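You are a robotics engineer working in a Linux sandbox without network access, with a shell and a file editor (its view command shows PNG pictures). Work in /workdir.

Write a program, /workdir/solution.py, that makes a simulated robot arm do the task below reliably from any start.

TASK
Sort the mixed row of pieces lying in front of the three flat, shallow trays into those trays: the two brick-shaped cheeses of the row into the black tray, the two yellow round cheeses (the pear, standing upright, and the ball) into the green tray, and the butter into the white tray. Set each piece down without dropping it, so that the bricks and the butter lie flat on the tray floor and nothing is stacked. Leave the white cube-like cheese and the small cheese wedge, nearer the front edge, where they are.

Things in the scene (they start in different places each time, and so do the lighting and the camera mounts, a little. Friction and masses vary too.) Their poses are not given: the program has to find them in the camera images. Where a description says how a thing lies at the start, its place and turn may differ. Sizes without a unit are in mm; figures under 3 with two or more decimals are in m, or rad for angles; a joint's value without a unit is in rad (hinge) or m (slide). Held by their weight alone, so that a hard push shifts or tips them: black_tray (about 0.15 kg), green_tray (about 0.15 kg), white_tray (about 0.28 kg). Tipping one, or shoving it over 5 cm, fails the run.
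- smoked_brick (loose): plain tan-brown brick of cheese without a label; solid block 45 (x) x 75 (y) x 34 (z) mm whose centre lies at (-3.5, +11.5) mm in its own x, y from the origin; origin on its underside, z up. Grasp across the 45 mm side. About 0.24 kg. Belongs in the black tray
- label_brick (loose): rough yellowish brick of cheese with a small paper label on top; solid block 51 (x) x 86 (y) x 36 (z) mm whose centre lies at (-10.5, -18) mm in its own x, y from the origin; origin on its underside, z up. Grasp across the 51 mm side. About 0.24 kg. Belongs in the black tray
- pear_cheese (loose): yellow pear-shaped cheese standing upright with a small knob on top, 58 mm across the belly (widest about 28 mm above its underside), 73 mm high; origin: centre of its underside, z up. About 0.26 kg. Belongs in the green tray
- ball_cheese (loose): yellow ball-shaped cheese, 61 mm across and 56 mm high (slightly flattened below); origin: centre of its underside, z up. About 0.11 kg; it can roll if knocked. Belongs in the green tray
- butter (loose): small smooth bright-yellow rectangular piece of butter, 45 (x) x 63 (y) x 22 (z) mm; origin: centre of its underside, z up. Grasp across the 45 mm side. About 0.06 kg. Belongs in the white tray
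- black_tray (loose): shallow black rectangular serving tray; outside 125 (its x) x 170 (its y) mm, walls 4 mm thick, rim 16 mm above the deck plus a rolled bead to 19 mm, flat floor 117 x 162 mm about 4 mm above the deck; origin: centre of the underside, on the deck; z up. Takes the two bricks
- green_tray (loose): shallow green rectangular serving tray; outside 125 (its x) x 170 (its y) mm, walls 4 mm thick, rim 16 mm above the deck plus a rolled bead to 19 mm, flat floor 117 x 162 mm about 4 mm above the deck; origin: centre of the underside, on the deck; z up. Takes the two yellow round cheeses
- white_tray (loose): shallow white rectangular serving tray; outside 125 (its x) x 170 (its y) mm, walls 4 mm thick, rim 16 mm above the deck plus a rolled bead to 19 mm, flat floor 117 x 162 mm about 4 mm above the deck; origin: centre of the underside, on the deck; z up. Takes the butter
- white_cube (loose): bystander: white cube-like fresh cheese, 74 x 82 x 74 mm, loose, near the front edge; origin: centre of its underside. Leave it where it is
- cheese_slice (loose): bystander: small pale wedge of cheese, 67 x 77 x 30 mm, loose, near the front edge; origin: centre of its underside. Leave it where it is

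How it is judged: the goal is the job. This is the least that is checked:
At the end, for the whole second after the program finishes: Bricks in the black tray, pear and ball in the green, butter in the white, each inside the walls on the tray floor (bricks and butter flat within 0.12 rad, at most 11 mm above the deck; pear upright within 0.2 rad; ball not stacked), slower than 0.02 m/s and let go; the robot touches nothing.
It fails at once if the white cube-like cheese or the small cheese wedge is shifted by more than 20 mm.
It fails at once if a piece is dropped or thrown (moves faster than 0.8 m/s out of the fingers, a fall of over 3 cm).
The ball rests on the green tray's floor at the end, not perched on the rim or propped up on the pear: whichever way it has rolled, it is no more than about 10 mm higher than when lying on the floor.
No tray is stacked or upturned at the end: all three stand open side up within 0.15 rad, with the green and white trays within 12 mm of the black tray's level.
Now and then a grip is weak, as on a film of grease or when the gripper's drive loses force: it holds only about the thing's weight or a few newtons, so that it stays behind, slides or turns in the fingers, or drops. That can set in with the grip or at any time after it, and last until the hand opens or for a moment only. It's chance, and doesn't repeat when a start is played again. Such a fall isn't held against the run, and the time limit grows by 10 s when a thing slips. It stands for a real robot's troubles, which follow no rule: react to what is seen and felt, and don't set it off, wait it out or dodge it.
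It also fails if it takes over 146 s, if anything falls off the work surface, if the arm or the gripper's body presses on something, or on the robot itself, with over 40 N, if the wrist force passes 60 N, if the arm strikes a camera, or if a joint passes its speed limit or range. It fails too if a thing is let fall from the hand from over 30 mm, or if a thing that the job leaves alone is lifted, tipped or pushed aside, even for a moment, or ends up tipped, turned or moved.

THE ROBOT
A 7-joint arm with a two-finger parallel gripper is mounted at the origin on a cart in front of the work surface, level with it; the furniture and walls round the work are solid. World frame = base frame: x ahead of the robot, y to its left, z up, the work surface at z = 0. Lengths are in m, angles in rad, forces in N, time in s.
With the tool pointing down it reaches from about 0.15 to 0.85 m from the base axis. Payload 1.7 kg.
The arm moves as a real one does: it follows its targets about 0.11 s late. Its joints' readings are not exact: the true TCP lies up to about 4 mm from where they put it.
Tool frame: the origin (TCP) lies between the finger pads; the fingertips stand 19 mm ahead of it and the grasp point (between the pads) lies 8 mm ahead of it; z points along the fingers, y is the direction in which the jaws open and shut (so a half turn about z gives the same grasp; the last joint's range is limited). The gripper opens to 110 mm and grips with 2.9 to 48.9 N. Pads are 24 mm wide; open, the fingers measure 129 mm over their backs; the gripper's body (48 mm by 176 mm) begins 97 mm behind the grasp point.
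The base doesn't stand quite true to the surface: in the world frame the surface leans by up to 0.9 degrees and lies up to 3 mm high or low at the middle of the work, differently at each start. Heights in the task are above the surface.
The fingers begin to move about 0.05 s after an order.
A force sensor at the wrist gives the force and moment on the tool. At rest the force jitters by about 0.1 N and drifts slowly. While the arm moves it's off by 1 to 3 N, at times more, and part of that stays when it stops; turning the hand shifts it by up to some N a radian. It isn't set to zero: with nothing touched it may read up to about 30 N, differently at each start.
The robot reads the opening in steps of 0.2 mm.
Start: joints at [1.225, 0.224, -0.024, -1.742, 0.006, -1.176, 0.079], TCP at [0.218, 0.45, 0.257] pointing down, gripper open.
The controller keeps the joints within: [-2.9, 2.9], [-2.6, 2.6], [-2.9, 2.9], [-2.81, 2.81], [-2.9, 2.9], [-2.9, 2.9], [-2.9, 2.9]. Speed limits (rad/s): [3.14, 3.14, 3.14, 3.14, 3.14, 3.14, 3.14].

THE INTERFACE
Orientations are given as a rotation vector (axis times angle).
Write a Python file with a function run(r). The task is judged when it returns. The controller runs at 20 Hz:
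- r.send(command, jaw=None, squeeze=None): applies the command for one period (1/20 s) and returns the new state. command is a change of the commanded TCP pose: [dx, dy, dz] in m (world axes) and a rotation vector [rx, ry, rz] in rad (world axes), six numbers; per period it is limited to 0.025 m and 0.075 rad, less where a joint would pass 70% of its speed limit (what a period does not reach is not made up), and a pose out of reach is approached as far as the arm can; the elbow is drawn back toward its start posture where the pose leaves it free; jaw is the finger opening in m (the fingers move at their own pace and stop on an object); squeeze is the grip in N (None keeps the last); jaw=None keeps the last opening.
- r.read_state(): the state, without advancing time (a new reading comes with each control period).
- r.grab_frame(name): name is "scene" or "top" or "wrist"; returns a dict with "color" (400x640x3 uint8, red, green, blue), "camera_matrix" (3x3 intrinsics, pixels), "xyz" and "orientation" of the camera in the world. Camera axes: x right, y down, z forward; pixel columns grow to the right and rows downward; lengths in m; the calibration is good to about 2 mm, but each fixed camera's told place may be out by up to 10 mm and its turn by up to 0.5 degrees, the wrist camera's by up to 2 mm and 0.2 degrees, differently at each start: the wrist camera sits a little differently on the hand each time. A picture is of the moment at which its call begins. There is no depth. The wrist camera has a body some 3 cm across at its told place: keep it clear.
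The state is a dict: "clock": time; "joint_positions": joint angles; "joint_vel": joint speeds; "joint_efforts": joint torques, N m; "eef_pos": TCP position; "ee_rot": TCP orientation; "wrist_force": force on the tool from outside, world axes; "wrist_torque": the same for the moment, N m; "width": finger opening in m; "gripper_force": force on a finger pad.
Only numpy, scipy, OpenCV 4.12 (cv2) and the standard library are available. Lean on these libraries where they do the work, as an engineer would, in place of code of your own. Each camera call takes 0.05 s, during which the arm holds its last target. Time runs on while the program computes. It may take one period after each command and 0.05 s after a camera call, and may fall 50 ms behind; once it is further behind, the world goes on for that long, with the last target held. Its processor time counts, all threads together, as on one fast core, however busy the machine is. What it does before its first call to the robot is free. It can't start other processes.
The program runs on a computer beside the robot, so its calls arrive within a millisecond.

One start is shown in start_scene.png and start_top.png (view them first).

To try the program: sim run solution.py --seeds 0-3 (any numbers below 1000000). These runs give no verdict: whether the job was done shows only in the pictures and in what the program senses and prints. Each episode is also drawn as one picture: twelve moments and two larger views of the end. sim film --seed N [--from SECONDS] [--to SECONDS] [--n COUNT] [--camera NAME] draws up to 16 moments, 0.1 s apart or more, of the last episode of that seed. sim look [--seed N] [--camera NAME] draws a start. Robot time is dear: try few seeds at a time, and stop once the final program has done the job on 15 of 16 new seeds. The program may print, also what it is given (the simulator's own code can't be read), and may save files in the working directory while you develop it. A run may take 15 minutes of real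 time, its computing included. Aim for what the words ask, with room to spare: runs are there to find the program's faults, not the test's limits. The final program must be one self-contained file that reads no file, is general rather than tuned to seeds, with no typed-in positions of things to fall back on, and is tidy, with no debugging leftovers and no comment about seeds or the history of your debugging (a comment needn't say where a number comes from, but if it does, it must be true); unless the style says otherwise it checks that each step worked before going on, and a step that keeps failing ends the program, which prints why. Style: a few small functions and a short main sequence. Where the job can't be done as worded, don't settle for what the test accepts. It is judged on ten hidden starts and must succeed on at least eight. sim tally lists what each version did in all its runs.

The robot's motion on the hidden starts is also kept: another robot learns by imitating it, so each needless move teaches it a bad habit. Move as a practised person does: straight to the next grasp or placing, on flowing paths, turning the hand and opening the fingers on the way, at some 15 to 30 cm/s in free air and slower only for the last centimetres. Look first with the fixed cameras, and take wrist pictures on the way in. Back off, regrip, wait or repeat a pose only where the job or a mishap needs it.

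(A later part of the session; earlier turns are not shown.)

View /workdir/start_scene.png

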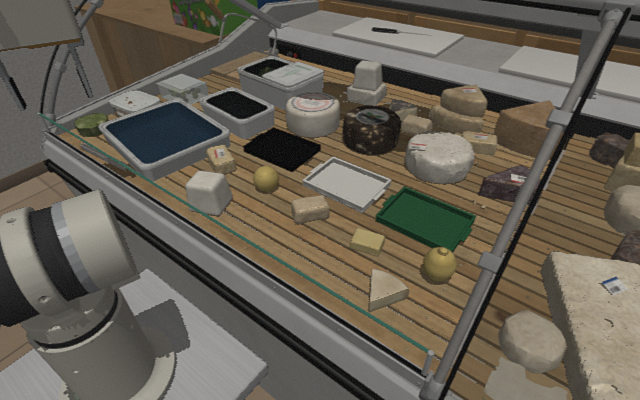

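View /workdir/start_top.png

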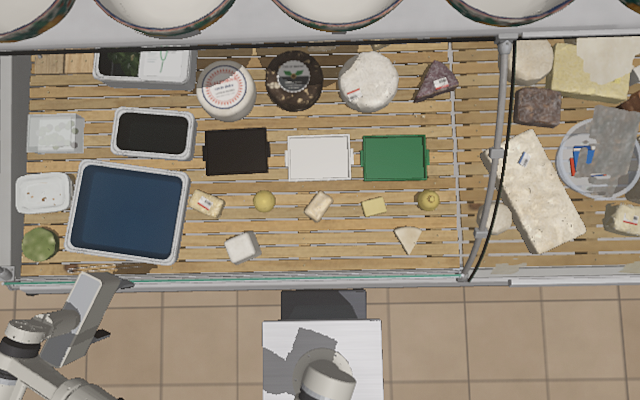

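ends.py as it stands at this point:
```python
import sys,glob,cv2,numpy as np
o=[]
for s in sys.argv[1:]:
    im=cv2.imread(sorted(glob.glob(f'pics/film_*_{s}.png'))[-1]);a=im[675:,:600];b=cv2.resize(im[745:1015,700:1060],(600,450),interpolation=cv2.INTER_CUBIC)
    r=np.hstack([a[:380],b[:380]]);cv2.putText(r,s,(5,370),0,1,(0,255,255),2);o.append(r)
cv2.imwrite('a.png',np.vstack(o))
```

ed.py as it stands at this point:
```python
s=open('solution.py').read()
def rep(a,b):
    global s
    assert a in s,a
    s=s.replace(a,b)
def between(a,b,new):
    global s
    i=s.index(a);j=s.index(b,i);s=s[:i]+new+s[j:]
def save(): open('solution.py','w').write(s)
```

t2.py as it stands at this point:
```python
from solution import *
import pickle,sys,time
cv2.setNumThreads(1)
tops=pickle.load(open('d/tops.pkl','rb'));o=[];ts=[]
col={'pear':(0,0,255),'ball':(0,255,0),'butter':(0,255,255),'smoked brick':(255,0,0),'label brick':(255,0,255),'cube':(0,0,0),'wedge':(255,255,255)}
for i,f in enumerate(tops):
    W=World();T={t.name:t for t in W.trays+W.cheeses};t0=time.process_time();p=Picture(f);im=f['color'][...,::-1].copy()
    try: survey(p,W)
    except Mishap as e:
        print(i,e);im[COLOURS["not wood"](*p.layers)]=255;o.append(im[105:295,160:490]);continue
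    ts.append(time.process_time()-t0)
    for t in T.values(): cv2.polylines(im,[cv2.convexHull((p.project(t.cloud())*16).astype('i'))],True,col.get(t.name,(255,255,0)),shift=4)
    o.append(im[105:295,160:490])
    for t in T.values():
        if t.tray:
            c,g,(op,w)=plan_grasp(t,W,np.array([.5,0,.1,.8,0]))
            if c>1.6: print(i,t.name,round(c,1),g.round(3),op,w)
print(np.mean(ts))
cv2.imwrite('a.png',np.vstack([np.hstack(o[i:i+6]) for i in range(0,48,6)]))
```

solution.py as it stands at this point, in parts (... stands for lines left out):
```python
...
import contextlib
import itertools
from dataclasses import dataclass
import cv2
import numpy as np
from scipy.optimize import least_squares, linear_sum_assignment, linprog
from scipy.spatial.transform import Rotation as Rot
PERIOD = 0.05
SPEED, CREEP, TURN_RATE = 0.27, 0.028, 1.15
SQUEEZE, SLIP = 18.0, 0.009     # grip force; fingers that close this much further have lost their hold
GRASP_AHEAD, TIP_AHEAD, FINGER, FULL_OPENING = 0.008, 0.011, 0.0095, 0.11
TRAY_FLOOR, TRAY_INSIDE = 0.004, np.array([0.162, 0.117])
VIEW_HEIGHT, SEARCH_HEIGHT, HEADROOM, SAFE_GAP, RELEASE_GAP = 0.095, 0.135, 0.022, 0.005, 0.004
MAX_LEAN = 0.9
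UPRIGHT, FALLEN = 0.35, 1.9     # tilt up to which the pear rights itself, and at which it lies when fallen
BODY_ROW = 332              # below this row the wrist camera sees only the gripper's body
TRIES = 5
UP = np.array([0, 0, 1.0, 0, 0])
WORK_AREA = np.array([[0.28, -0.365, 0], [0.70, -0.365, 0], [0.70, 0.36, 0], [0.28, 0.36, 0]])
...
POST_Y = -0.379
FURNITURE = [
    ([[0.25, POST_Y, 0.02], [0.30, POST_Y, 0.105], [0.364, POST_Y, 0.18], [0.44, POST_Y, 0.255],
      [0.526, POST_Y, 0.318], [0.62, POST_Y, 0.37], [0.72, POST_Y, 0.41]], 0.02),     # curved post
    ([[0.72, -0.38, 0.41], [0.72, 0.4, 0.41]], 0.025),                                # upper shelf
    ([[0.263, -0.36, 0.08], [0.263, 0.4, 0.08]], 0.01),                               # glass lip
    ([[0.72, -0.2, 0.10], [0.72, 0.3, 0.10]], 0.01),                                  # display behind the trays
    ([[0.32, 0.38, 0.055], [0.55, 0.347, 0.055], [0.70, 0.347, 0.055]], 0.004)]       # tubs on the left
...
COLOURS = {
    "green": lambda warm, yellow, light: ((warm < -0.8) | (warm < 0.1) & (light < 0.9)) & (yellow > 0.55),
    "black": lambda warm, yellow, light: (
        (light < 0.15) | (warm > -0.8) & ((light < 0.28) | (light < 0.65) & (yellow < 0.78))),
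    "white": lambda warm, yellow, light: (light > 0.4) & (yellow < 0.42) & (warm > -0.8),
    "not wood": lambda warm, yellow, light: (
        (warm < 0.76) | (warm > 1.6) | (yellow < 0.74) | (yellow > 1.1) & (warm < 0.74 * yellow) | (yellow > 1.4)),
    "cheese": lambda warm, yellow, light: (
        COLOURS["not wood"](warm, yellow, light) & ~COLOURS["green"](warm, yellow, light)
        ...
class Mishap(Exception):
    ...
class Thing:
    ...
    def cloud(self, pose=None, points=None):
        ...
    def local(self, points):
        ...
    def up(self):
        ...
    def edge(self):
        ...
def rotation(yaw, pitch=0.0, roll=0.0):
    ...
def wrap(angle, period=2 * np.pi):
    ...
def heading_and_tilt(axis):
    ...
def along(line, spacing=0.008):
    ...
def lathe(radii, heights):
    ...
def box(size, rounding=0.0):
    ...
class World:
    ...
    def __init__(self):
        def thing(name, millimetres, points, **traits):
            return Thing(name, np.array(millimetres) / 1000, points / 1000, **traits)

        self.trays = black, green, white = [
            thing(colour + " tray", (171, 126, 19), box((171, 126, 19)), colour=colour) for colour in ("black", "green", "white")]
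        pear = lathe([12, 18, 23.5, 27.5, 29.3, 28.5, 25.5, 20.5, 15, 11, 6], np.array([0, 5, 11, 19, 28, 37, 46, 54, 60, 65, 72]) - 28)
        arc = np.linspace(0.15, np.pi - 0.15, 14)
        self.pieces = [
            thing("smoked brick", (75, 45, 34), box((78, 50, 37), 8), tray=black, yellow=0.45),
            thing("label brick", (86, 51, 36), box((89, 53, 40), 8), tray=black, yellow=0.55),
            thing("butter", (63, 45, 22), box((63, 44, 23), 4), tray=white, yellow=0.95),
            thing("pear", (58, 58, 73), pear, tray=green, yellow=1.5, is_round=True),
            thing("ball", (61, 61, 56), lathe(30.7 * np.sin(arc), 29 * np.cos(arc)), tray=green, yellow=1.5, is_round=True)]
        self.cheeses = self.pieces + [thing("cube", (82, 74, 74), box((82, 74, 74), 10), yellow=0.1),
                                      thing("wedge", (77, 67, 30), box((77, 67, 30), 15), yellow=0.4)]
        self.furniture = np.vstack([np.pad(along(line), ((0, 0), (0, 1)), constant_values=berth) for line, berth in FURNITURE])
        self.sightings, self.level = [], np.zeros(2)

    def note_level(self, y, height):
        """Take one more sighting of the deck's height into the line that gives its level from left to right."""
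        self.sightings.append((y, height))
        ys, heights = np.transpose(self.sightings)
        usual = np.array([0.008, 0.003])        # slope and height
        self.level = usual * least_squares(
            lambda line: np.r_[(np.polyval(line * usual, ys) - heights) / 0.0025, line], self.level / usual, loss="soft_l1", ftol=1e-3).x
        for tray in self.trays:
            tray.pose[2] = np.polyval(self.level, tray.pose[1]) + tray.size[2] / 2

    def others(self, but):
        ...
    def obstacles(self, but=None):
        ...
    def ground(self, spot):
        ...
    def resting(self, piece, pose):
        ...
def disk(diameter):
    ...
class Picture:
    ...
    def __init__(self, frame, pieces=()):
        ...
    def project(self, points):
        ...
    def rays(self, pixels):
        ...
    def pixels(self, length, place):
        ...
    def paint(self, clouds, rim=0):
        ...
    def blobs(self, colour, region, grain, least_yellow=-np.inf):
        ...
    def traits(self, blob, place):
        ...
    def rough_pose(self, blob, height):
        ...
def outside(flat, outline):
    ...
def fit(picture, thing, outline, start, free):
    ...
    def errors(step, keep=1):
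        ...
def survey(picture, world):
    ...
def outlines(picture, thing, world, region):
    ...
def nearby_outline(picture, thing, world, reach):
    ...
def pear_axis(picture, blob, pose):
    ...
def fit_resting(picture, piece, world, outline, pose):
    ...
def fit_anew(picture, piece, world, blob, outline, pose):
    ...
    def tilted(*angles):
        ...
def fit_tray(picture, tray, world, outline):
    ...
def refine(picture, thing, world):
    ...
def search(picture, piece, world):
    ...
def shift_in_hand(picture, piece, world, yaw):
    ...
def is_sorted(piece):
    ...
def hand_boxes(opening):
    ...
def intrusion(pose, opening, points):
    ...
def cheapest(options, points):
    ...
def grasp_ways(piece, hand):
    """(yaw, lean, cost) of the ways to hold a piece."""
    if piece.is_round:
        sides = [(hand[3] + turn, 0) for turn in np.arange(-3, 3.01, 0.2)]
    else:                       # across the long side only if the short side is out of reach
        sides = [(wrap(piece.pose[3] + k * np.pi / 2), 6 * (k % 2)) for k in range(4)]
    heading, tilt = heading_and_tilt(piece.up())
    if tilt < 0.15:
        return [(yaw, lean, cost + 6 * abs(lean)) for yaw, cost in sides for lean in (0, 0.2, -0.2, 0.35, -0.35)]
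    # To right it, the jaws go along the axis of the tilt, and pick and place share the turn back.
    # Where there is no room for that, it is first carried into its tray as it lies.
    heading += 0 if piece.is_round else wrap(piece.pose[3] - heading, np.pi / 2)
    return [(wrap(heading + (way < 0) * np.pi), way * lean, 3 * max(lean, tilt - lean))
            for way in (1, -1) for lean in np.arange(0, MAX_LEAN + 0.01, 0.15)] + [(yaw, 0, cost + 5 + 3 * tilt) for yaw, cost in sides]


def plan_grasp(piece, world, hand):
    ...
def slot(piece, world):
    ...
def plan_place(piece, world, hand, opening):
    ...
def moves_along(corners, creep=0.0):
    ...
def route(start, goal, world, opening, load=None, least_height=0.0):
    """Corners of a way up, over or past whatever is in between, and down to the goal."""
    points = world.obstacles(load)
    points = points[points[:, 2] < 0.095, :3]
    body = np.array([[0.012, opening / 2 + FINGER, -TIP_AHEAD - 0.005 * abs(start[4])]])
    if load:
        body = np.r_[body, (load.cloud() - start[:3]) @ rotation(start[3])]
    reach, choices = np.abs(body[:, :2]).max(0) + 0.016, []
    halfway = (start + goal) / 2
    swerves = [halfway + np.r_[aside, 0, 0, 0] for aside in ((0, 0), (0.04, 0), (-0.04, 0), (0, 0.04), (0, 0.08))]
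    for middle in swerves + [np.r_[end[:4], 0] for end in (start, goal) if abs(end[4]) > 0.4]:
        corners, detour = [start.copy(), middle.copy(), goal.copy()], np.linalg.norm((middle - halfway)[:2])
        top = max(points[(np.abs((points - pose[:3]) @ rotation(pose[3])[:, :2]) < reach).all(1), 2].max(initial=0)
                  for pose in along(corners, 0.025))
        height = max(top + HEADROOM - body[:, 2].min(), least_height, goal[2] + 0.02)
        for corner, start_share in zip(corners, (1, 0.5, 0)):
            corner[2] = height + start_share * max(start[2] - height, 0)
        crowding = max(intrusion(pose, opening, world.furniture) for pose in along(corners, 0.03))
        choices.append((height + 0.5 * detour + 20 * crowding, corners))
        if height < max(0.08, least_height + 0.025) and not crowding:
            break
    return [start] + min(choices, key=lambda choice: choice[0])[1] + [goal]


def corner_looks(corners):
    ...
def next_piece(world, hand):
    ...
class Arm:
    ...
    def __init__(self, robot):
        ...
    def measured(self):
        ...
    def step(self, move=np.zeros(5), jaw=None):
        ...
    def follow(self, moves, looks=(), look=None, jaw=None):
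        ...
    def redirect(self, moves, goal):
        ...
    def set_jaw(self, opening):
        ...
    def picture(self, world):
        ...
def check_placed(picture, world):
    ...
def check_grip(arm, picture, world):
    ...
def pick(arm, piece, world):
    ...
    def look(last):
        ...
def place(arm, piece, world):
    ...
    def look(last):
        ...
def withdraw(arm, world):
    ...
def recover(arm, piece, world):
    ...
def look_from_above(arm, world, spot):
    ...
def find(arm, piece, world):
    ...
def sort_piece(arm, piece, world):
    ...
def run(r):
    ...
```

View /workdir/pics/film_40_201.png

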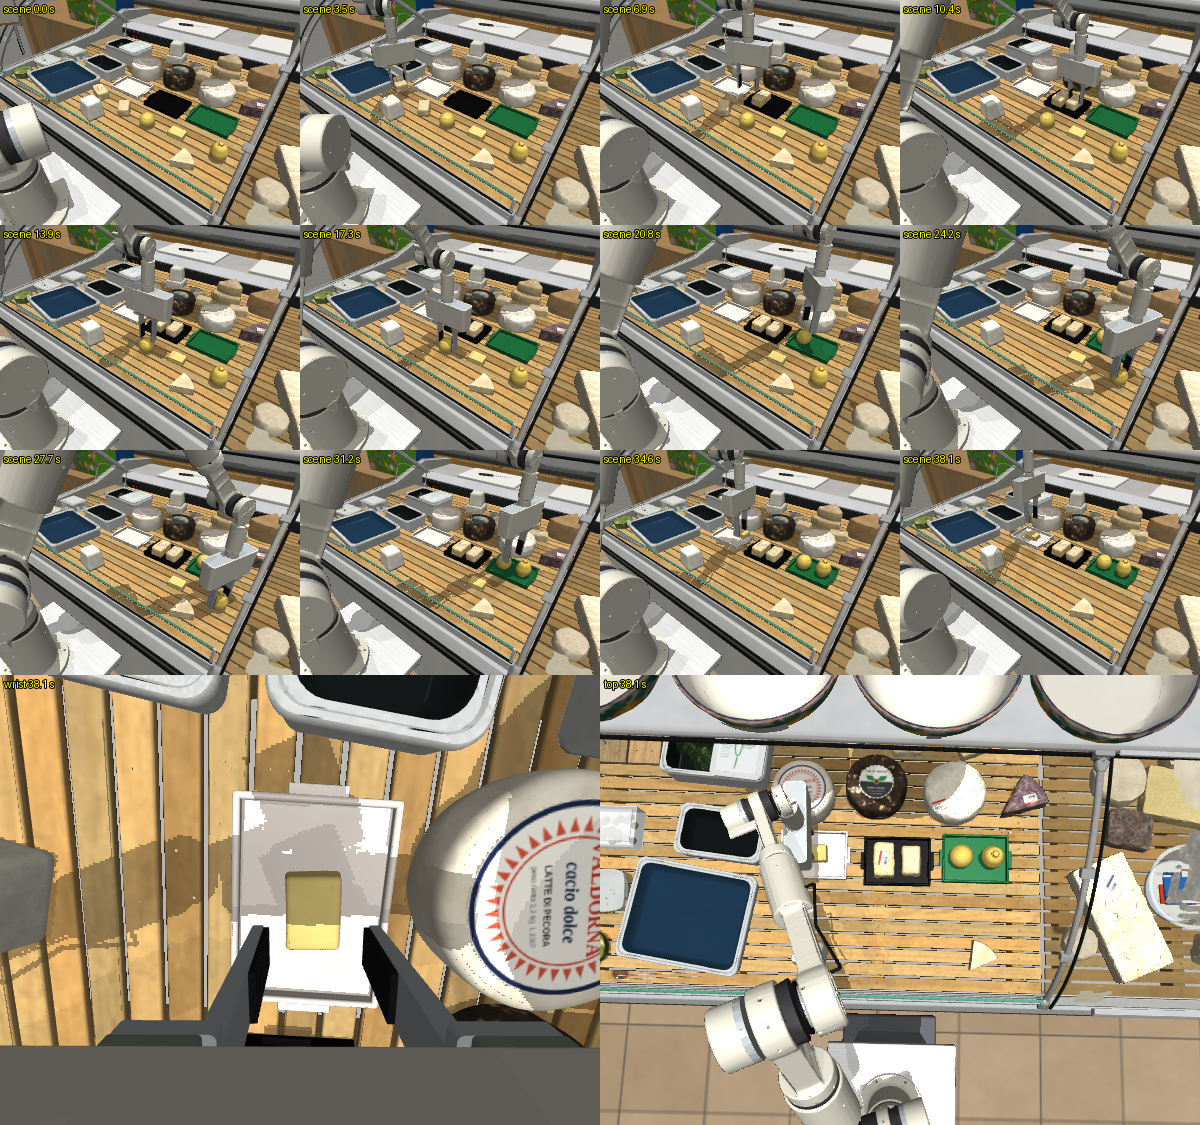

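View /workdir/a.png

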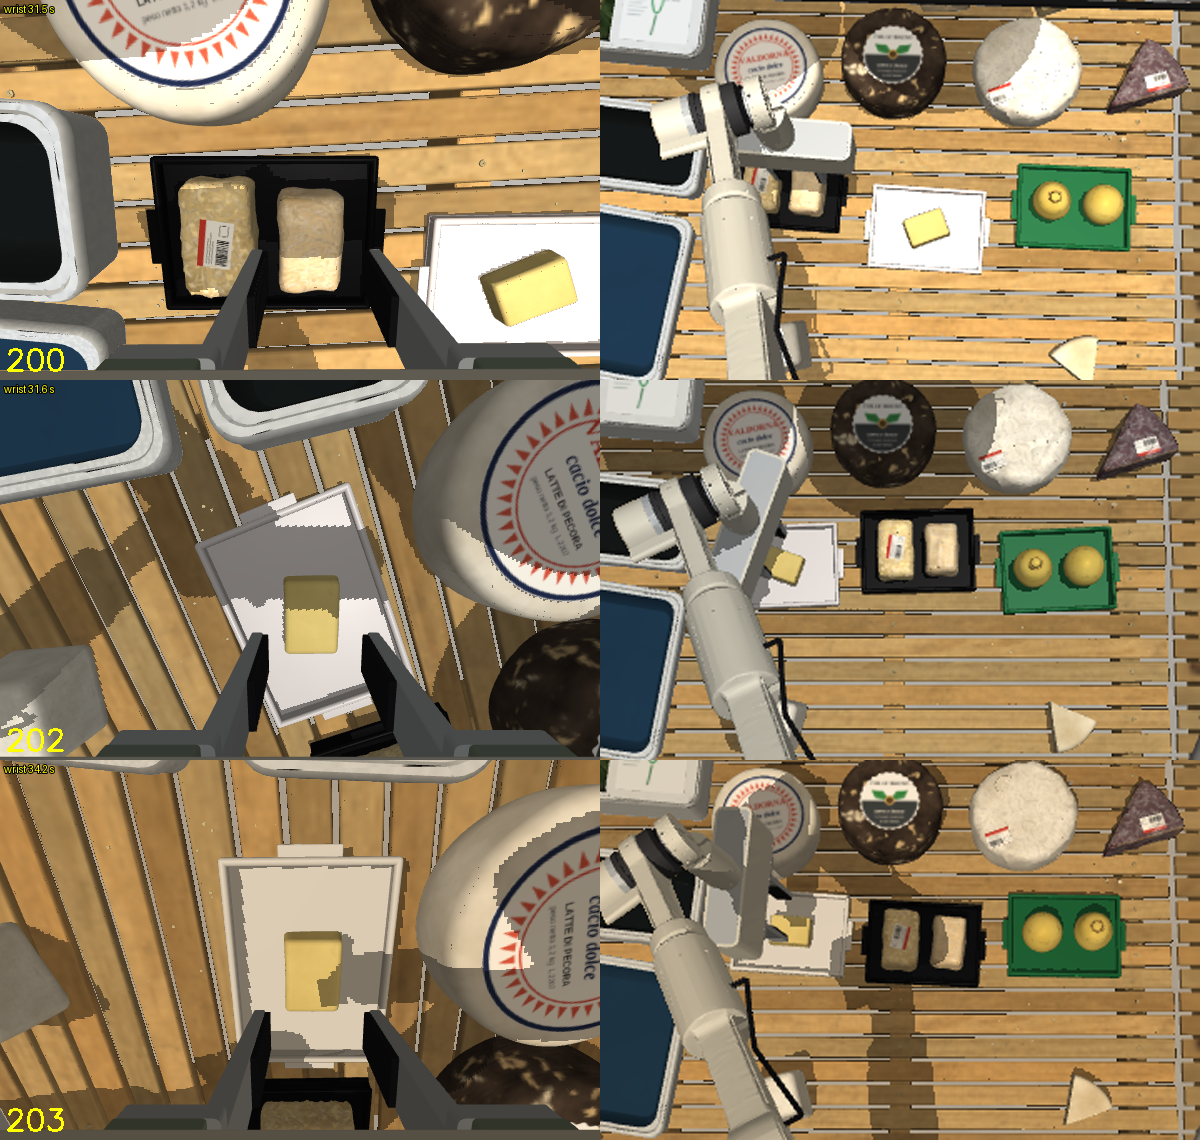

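```bash
cd /workdir && sim run solution.py --seeds 204-209 | grep -v drawn; python3 ends.py 204 205 206; cp a.png b.png; python3 ends.py 207 208 209
```

View /workdir/b.png

View /workdir/a.png

```text
seed 204: ran (30.93 s, 0.18 s of it while the program computed)
  peaks (forces smoothed over 0.04 s; joint_speed as a share of its limit): {'wrist_N': 17.24, 'joint_speed': 0.4}
  printed:
    All five pieces are in their trays.
seed 205: ran (30.5 s)
  peaks (forces smoothed over 0.04 s; joint_speed as a share of its limit): {'wrist_N': 21.28, 'joint_speed': 0.49}
  printed:
    All five pieces are in their trays.
seed 206: ran (31.82 s, 0.07 s of it while the program computed)
  peaks (forces smoothed over 0.04 s; joint_speed as a share of its limit): {'wrist_N': 18.99, 'joint_speed': 0.34}
  printed:
    label brick: it is not seen standing properly in its tray.
    All five pieces are in their trays.
seed 207: ran (30.21 s, 0.06 s of it while the program computed)
  peaks (forces smoothed over 0.04 s; joint_speed as a share of its limit): {'wrist_N': 16.48, 'joint_speed': 0.4}
  printed:
    All five pieces are in their trays.
seed 208: ran (38.48 s, 0.08 s of it while the program computed)
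  peaks (forces smoothed over 0.04 s; joint_speed as a share of its limit): {'wrist_N': 21.18, 'joint_speed': 0.41}
  printed:
    butter: it slipped out of the fingers.
    butter: it slipped out of the fingers.
    All five pieces are in their trays.
seed 209: ran (28.85 s, 0.05 s of it while the program computed)
  peaks (forces smoothed over 0.04 s; joint_speed as a share of its limit): {'wrist_N': 17.42, 'joint_speed': 0.38}
  printed:
    All five pieces are in their trays.
6 run
```

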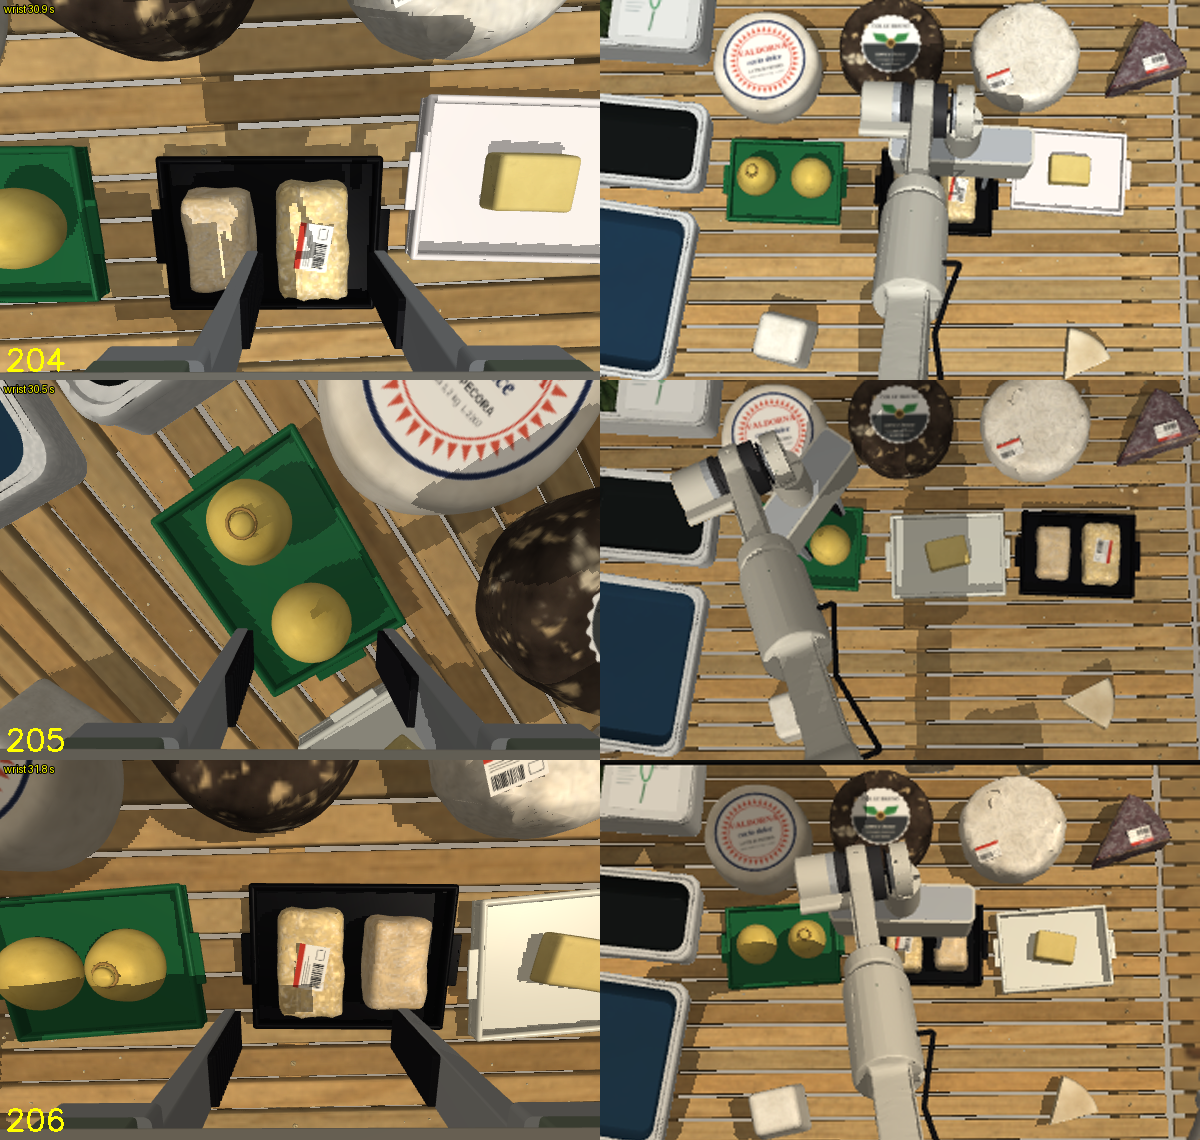

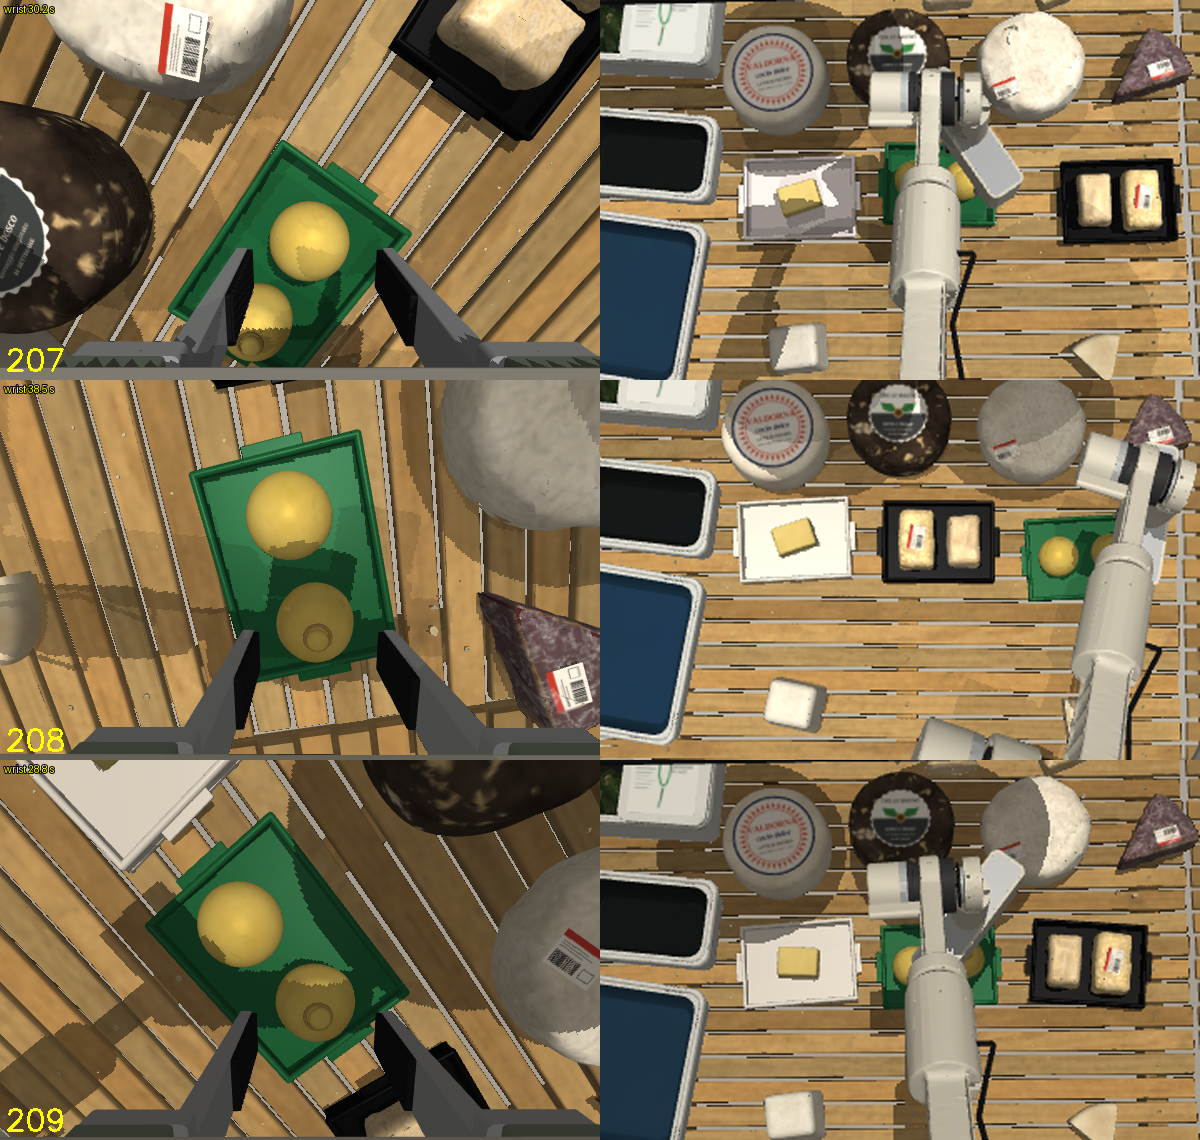

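```bash
cd /workdir && ls pics/*_208.png; sim film --seed 208 --from 0 --to 15 --n 16 --camera scene; sim run solution.py --seeds 210-215 | grep -v drawn; python3 ends.py 210 211 212; cp a.png b.png; python3 ends.py 213 214 215; sim tally | tail -8
```

View /workdir/b.png

View /workdir/a.png

```text
pics/film_46_208.png
picture: /workdir/pics/part_1_208.png
seed 210: ran (11.95 s)
  peaks (forces smoothed over 0.04 s; joint_speed as a share of its limit): {'wrist_N': 15.44, 'joint_speed': 0.24}
  printed:
    smoked brick: there is no room for the hand.
    smoked brick: there is no room for the hand.
    smoked brick: there is no room for the hand.
    smoked brick: there is no room for the hand.
    smoked brick: there is no room for the hand.
    Stopped: the smoked brick failed 5 times, for the reasons above.
seed 211: ran (29.37 s, 0.07 s of it while the program computed)
  peaks (forces smoothed over 0.04 s; joint_speed as a share of its limit): {'wrist_N': 18.71, 'joint_speed': 0.44}
  printed:
    All five pieces are in their trays.
seed 212: ran (31.07 s, 0.07 s of it while the program computed)
  peaks (forces smoothed over 0.04 s; joint_speed as a share of its limit): {'wrist_N': 18.21, 'joint_speed': 0.48}
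  printed:
    All five pieces are in their trays.
seed 213: ran (29.0 s, 0.05 s of it while the program computed)
  peaks (forces smoothed over 0.04 s; joint_speed as a share of its limit): {'wrist_N': 19.9, 'joint_speed': 0.36}
  printed:
    All five pieces are in their trays.
seed 214: ran (31.7 s)
  peaks (forces smoothed over 0.04 s; joint_speed as a share of its limit): {'wrist_N': 16.24, 'joint_speed': 0.37}
  printed:
    All five pieces are in their trays.
seed 215: ran (34.65 s)
  peaks (forces smoothed over 0.04 s; joint_speed as a share of its limit): {'wrist_N': 20.1, 'joint_speed': 0.42}
  printed:
    pear: it slipped out of the fingers.
    All five pieces are in their trays.
6 run
version 7, dev.py: 6 runs, on seeds 10-15; peak wrist force 24 N, highest fall 0 mm, largest shift of a thing to be left alone 0 mm
version 8, dev.py: 6 runs, on seeds 14,16-20; peak wrist force 24 N, highest fall 0 mm, largest shift of a thing to be left alone 0 mm
version 9, devh.py: 2 runs, on seeds 17,19; peak wrist force 32 N, highest fall 46 mm, largest shift of a thing to be left alone 0 mm
version 10, dev.py: 3 runs, on seeds 21-23; peak wrist force 29 N, highest fall 0 mm, largest shift of a thing to be left alone 0 mm
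version 11, dev.py: 1 runs, on seeds 24; peak wrist force 20 N, highest fall 0 mm, largest shift of a thing to be left alone 0 mm
version 12, devh.py: 2 runs, on seeds 17,19; peak wrist force 20 N, highest fall 52 mm, largest shift of a thing to be left alone 0 mm
version 13, devh.py: 1 runs, on seeds 17; peak wrist force 15 N, highest fall 32 mm, largest shift of a thing to be left alone 0 mm
version 14, solution.py as it stands: 16 runs, on seeds 200-215; peak wrist force 21 N, highest fall 0 mm, largest shift of a thing to be left alone 0 mm
```

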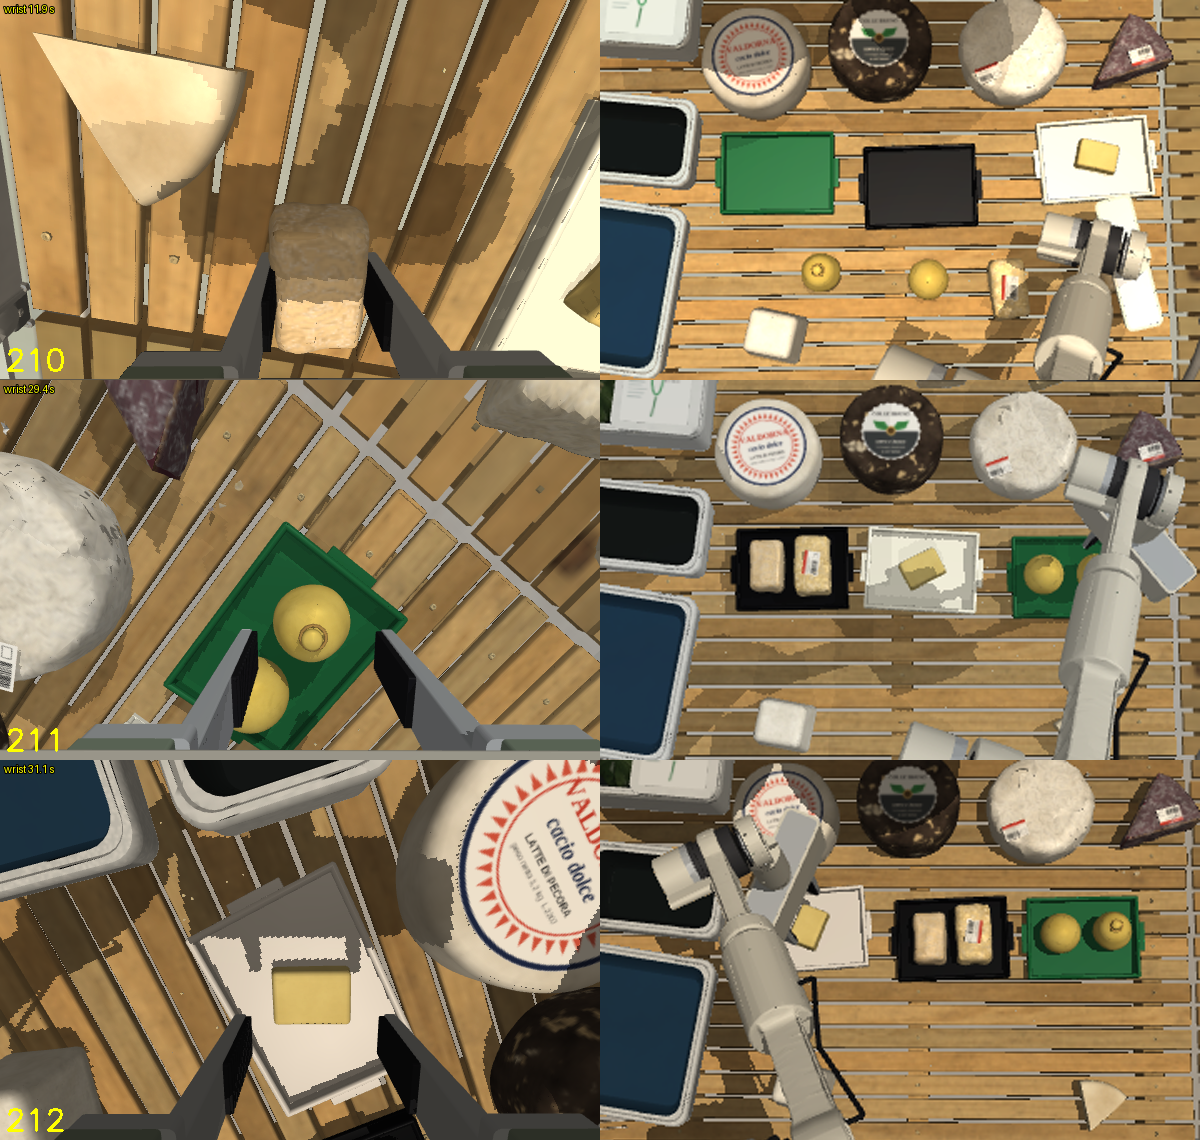

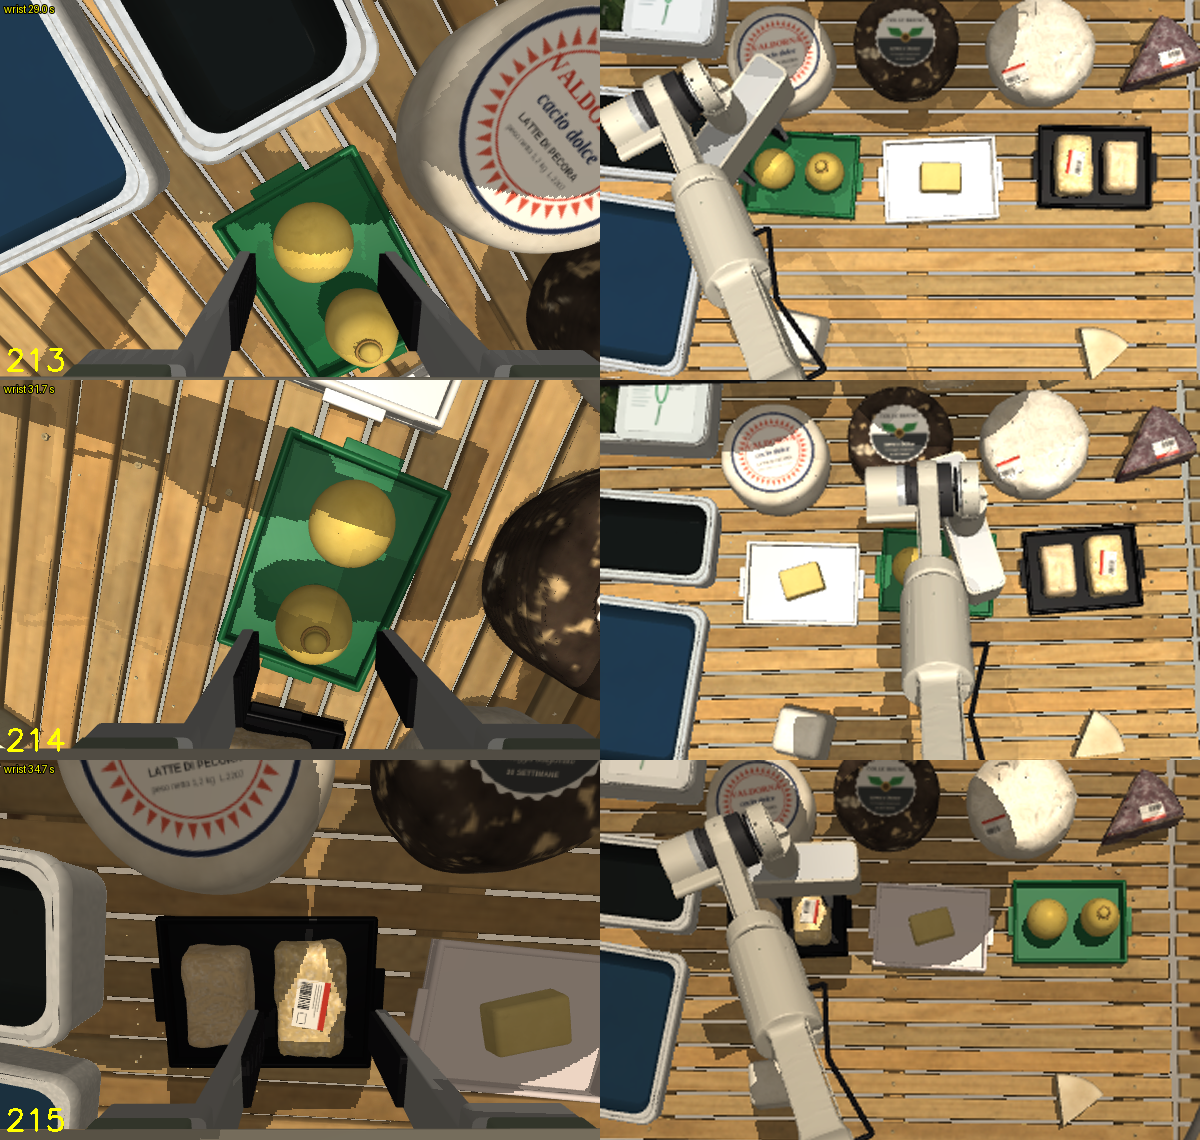

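```bash
cd /workdir && cat t2.py | head -20; cat > t10.py <<'E'
import pickle,sys,numpy as np,importlib,copy
S=importlib.import_module(sys.argv[1])
exec(open('t2.py').read().split('for ')[0]) if 0 else None
tops=pickle.load(open('d/tops.pkl','rb'));print(type(tops),len(tops))
E
python3 t10.py solution
```

View /workdir/pics/part_1_208.png

```text
from solution import *
import pickle,sys,time
cv2.setNumThreads(1)
tops=pickle.load(open('d/tops.pkl','rb'));o=[];ts=[]
col={'pear':(0,0,255),'ball':(0,255,0),'butter':(0,255,255),'smoked brick':(255,0,0),'label brick':(255,0,255),'cube':(0,0,0),'wedge':(255,255,255)}
for i,f in enumerate(tops):
    W=World();T={t.name:t for t in W.trays+W.cheeses};t0=time.process_time();p=Picture(f);im=f['color'][...,::-1].copy()
    try: survey(p,W)
    except Mishap as e:
        print(i,e);im[COLOURS["not wood"](*p.layers)]=255;o.append(im[105:295,160:490]);continue
    ts.append(time.process_time()-t0)
    for t in T.values(): cv2.polylines(im,[cv2.convexHull((p.project(t.cloud())*16).astype('i'))],True,col.get(t.name,(255,255,0)),shift=4)
    o.append(im[105:295,160:490])
    for t in T.values():
        if t.tray:
            c,g,(op,w)=plan_grasp(t,W,np.array([.5,0,.1,.8,0]))
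            if c>1.6: print(i,t.name,round(c,1),g.round(3),op,w)
print(np.mean(ts))
cv2.imwrite('a.png',np.vstack([np.hstack(o[i:i+6]) for i in range(0,48,6)]))
<class 'list'> 48
```

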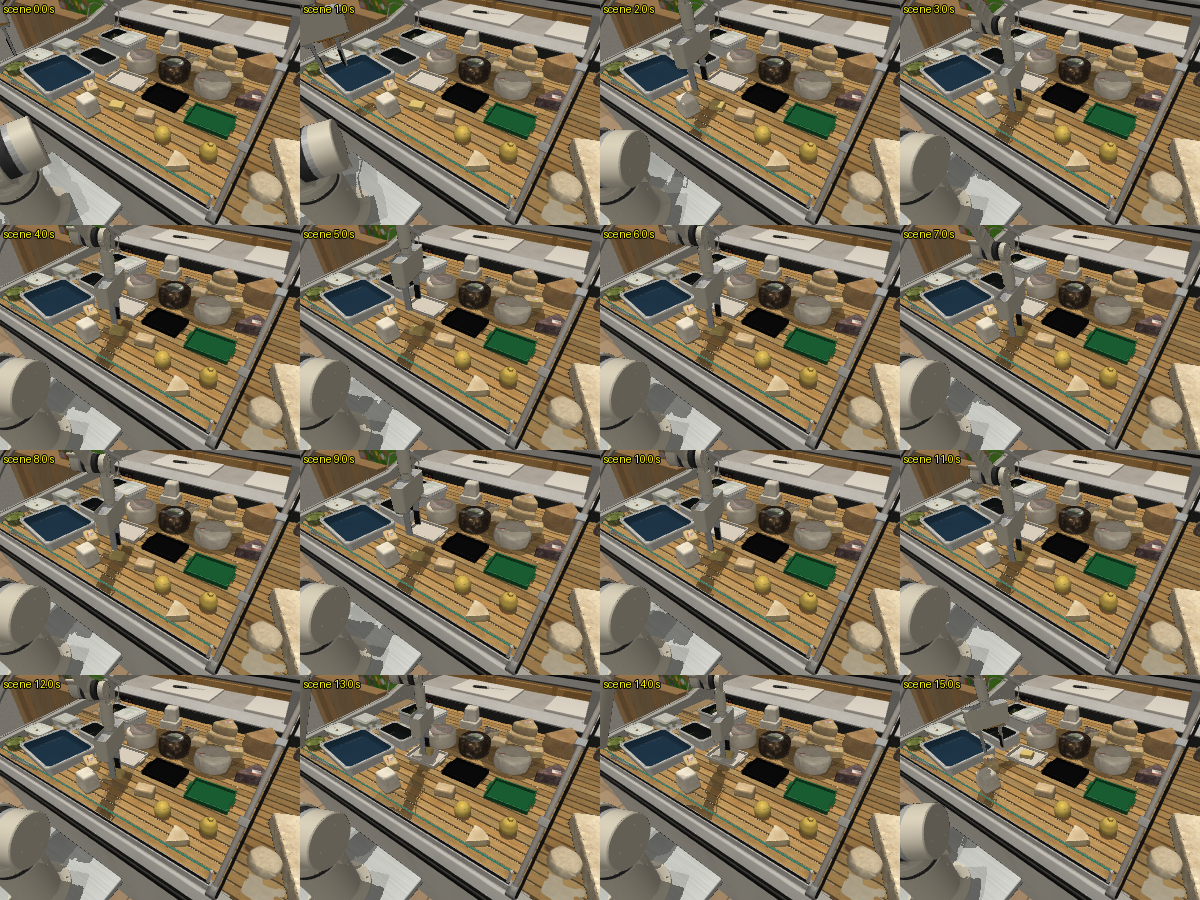

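```bash
cd /workdir && cat > t10.py <<'E'
import pickle,sys,numpy as np,importlib,cv2
S=importlib.import_module(sys.argv[1]);rng=np.random.default_rng(0)
tops=pickle.load(open('d/tops.pkl','rb'));bad=0;n=0
for i,f in enumerate(tops):
  for rep in range(3):
    W=S.World();S.survey(S.Picture(f),W);n+=1
    if rep:
        sh=rng.uniform(-.008,.008,2)
        for t in W.trays+W.cheeses:t.pose[:2]+=sh
        for t in W.pieces:t.pose[3]+=rng.uniform(-.2,.2)
    hand=np.array([.218,.45,.249,1.15,0])
    try:
        while p:=S.next_piece(W,hand):
            p.pose=W.resting(p,p.pose)
            c,g,(op,w)=S.plan_grasp(p,W,hand)
            cs=S.route(hand,g,W,op,least_height=.095);cr=max(S.intrusion(x,op,W.furniture) for x in S.along(cs,.01))
            h=S.plan_place(p,W,g,w+.008)
            cs=S.route(g,h,W,w,load=p);cr2=max(S.intrusion(x,w,W.furniture) for x in S.along(cs,.01))
            if g[4] or max(cr,cr2)>.003 or c>4:print(i,rep,p.name,round(c,1),g.round(2),h.round(2),round(cr,3),round(cr2,3))
            T=S.rotation(*h[3:])@S.rotation(*g[3:]).T
            p.pose=np.r_[h[:3]+T@(p.pose[:3]-g[:3]),p.pose[3]+h[3]-g[3],0,0];p.state='sorted';hand=h
    except S.Mishap as e: bad+=1;print('FAIL',i,rep,p.name,e,g.round(2))
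print(bad,n)
E
python3 t10.py solution
```

```text
12 0 butter 8.3 [ 0.46 -0.33  0.02  1.01  0.2 ] [ 0.6  -0.    0.03  1.21  0.2 ] 0.0 0.0
12 1 butter 8.3 [ 0.46 -0.32  0.02  0.94  0.2 ] [ 0.61 -0.    0.03  1.34  0.2 ] 0.0 0.0
12 2 butter 8.4 [ 0.46 -0.32  0.02  1.11  0.2 ] [0.61 0.   0.03 1.31 0.2 ] 0.0 0.0
21 1 butter 2.5 [ 0.47 -0.29  0.02 -1.24 -0.2 ] [ 0.59  0.2   0.03 -1.24 -0.2 ] 0.0 0.0
33 0 butter 1.5 [ 0.45 -0.27  0.02  0.43  0.2 ] [ 0.59 -0.25  0.03  1.23  0.2 ] 0.0 0.0
33 1 butter 1.4 [ 0.45 -0.27  0.02  0.31  0.2 ] [ 0.59 -0.25  0.03  1.11  0.2 ] 0.0 0.0
33 2 butter 2.3 [ 0.46 -0.28  0.02  0.31  0.35] [ 0.6  -0.26  0.03  1.31  0.35] 0.0 0.0
36 0 smoked brick 2.0 [ 0.46 -0.29  0.02 -1.06 -0.2 ] [ 0.61 -0.26  0.03 -0.01 -0.2 ] 0.0 0.0
36 2 smoked brick 2.0 [ 0.46 -0.28  0.02 -1.   -0.2 ] [ 0.61 -0.26  0.03 -0.01 -0.2 ] 0.0 0.0
41 1 smoked brick 2.5 [ 0.45 -0.3   0.02 -1.07 -0.2 ] [ 0.61 -0.08  0.03  0.01 -0.2 ] 0.0 0.0
FAIL 41 2 smoked brick there is no room for the hand [ 0.45 -0.3   0.02  1.93  0.2 ]
43 0 ball 0.1 [ 0.44 -0.01  0.03  0.08  0.  ] [ 0.62 -0.32  0.03 -1.52  0.  ] 0.0 0.009
43 0 smoked brick 1.8 [ 0.47 -0.3   0.02  1.68  0.  ] [ 0.6  -0.05  0.02  0.08  0.  ] 0.009 0.0
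43 1 ball 0.1 [ 0.44 -0.    0.03  0.08  0.  ] [ 0.62 -0.31  0.03 -1.52  0.  ] 0.0 0.006
43 1 smoked brick 1.9 [ 0.48 -0.3   0.02  1.76  0.  ] [ 0.6  -0.05  0.02  0.08  0.  ] 0.006 0.0
43 2 ball 0.1 [ 0.43 -0.01  0.03  0.08  0.  ] [ 0.61 -0.32  0.03 -1.52  0.  ] 0.0 0.01
43 2 smoked brick 1.8 [ 0.47 -0.3   0.02  1.63  0.  ] [ 0.59 -0.05  0.02  0.08  0.  ] 0.01 0.0
44 1 pear 1.4 [ 0.42 -0.33  0.03  1.66  0.2 ] [0.59 0.16 0.03 1.66 0.2 ] 0.0 0.0
1 144
```

```bash
cd /workdir && cp solution.py v14.py && cp src.py solution.py && python3 - <<'E'
from ed import *
rep('''    if tilt < 0.15:
        return [(yaw, lean, cost + 6 * abs(lean)) for yaw, cost in sides for lean in (0, 0.2, -0.2, 0.35, -0.35)]
''','''    if tilt < 0.15:             # a brick is laid with the camera facing the shelf, where the hand cannot lean forward
        leans = (0, -0.2, -0.35) if "brick" in piece.name else (0, 0.2, -0.2, 0.35, -0.35)
        return [(yaw, lean, cost + 6 * abs(lean)) for yaw, cost in sides for lean in leans]
''')
rep("(0, 0.04), (0, 0.08))]","(0, 0.04), (0, 0.08), (0.04, 0.08), (0, 0.14))]")
rep('''    swerves = [halfway + np.r_[aside, 0, 0, 0] for aside in ((0, 0), (0.04, 0), (-0.04, 0), (0, 0.04), (0, 0.08), (0.04, 0.08), (0, 0.14))]
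''','''    swerves = [halfway + np.r_[aside, 0, 0, 0] for aside in SWERVES]
''')
rep("TRIES = 5\n","SWERVES = (0, 0), (0.04, 0), (-0.04, 0), (0, 0.04), (0, 0.08), (0.04, 0.08), (0, 0.14)\nTRIES = 5\n")
rep("for pose in along(corners, 0.03))\n        choices","for pose in along(corners, 0.025))\n        choices")
rep('''        pear = lathe([12, 18, 23.5, 27.5, 29.3, 28.5, 25.5, 20.5, 15, 11, 6], np.array(''','''        pear = lathe([12, 18, 23.5, 27.5, 29.3, 28.5, 25.5, 20.5, 15, 11, 6],
                     np.array(''')
rep('''            lambda line: np.r_[(np.polyval(line * usual, ys) - heights) / 0.0025, line], self.level''','''            lambda line: np.r_[(np.polyval(line * usual, ys) - heights) / 0.0025, line],
            self.level''')
rep('''    return [(wrap(heading + (way < 0) * np.pi), way * lean, 3 * max(lean, tilt - lean))
            for way in (1, -1) for lean in np.arange(0, MAX_LEAN + 0.01, 0.15)] + [(yaw, 0, cost + 5 + 3 * tilt) for yaw, cost in sides]''','''    righting = [(wrap(heading + (way < 0) * np.pi), way * lean, 3 * max(lean, tilt - lean))
                for way in (1, -1) for lean in np.arange(0, MAX_LEAN + 0.01, 0.15)]
    return righting + [(yaw, 0, cost + 5 + 3 * tilt) for yaw, cost in sides]''')
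save()
E
cp solution.py src.py; grep -v '#DEV' src.py > solution.py; python3 t10.py solution
```

```text
12 0 butter 8.3 [ 0.46 -0.33  0.02  1.01  0.2 ] [ 0.6  -0.    0.03  1.21  0.2 ] 0.0 0.0
12 1 butter 8.3 [ 0.46 -0.32  0.02  0.94  0.2 ] [ 0.61 -0.    0.03  1.34  0.2 ] 0.0 0.0
12 2 butter 8.4 [ 0.46 -0.32  0.02  1.11  0.2 ] [0.61 0.   0.03 1.31 0.2 ] 0.0 0.0
21 1 butter 2.5 [ 0.47 -0.29  0.02 -1.24 -0.2 ] [ 0.59  0.2   0.03 -1.24 -0.2 ] 0.0 0.0
33 0 butter 1.5 [ 0.45 -0.27  0.02  0.43  0.2 ] [ 0.59 -0.25  0.03  1.23  0.2 ] 0.0 0.0
33 1 butter 1.4 [ 0.45 -0.27  0.02  0.31  0.2 ] [ 0.59 -0.25  0.03  1.11  0.2 ] 0.0 0.0
33 2 butter 2.3 [ 0.46 -0.28  0.02  0.31  0.35] [ 0.6  -0.26  0.03  1.31  0.35] 0.0 0.0
36 0 smoked brick 2.0 [ 0.46 -0.29  0.02 -1.06 -0.2 ] [ 0.61 -0.26  0.03 -0.01 -0.2 ] 0.0 0.0
36 2 smoked brick 2.0 [ 0.46 -0.28  0.02 -1.   -0.2 ] [ 0.61 -0.26  0.03 -0.01 -0.2 ] 0.0 0.0
41 1 smoked brick 2.5 [ 0.45 -0.3   0.02 -1.07 -0.2 ] [ 0.61 -0.08  0.03  0.01 -0.2 ] 0.0 0.0
43 0 ball 0.1 [ 0.44 -0.01  0.03  0.08  0.  ] [ 0.62 -0.32  0.03 -1.52  0.  ] 0.0 0.009
43 0 smoked brick 1.8 [ 0.47 -0.3   0.02  1.68  0.  ] [ 0.6  -0.05  0.02  0.08  0.  ] 0.009 0.0
43 1 ball 0.1 [ 0.44 -0.    0.03  0.08  0.  ] [ 0.62 -0.31  0.03 -1.52  0.  ] 0.0 0.006
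43 1 smoked brick 1.9 [ 0.48 -0.3   0.02  1.76  0.  ] [ 0.6  -0.05  0.02  0.08  0.  ] 0.006 0.0
43 2 ball 0.1 [ 0.43 -0.01  0.03  0.08  0.  ] [ 0.61 -0.32  0.03 -1.52  0.  ] 0.0 0.01
43 2 smoked brick 1.8 [ 0.47 -0.3   0.02  1.63  0.  ] [ 0.59 -0.05  0.02  0.08  0.  ] 0.01 0.0
44 1 pear 1.4 [ 0.42 -0.33  0.03  1.66  0.2 ] [0.59 0.16 0.03 1.66 0.2 ] 0.0 0.0
0 144
```

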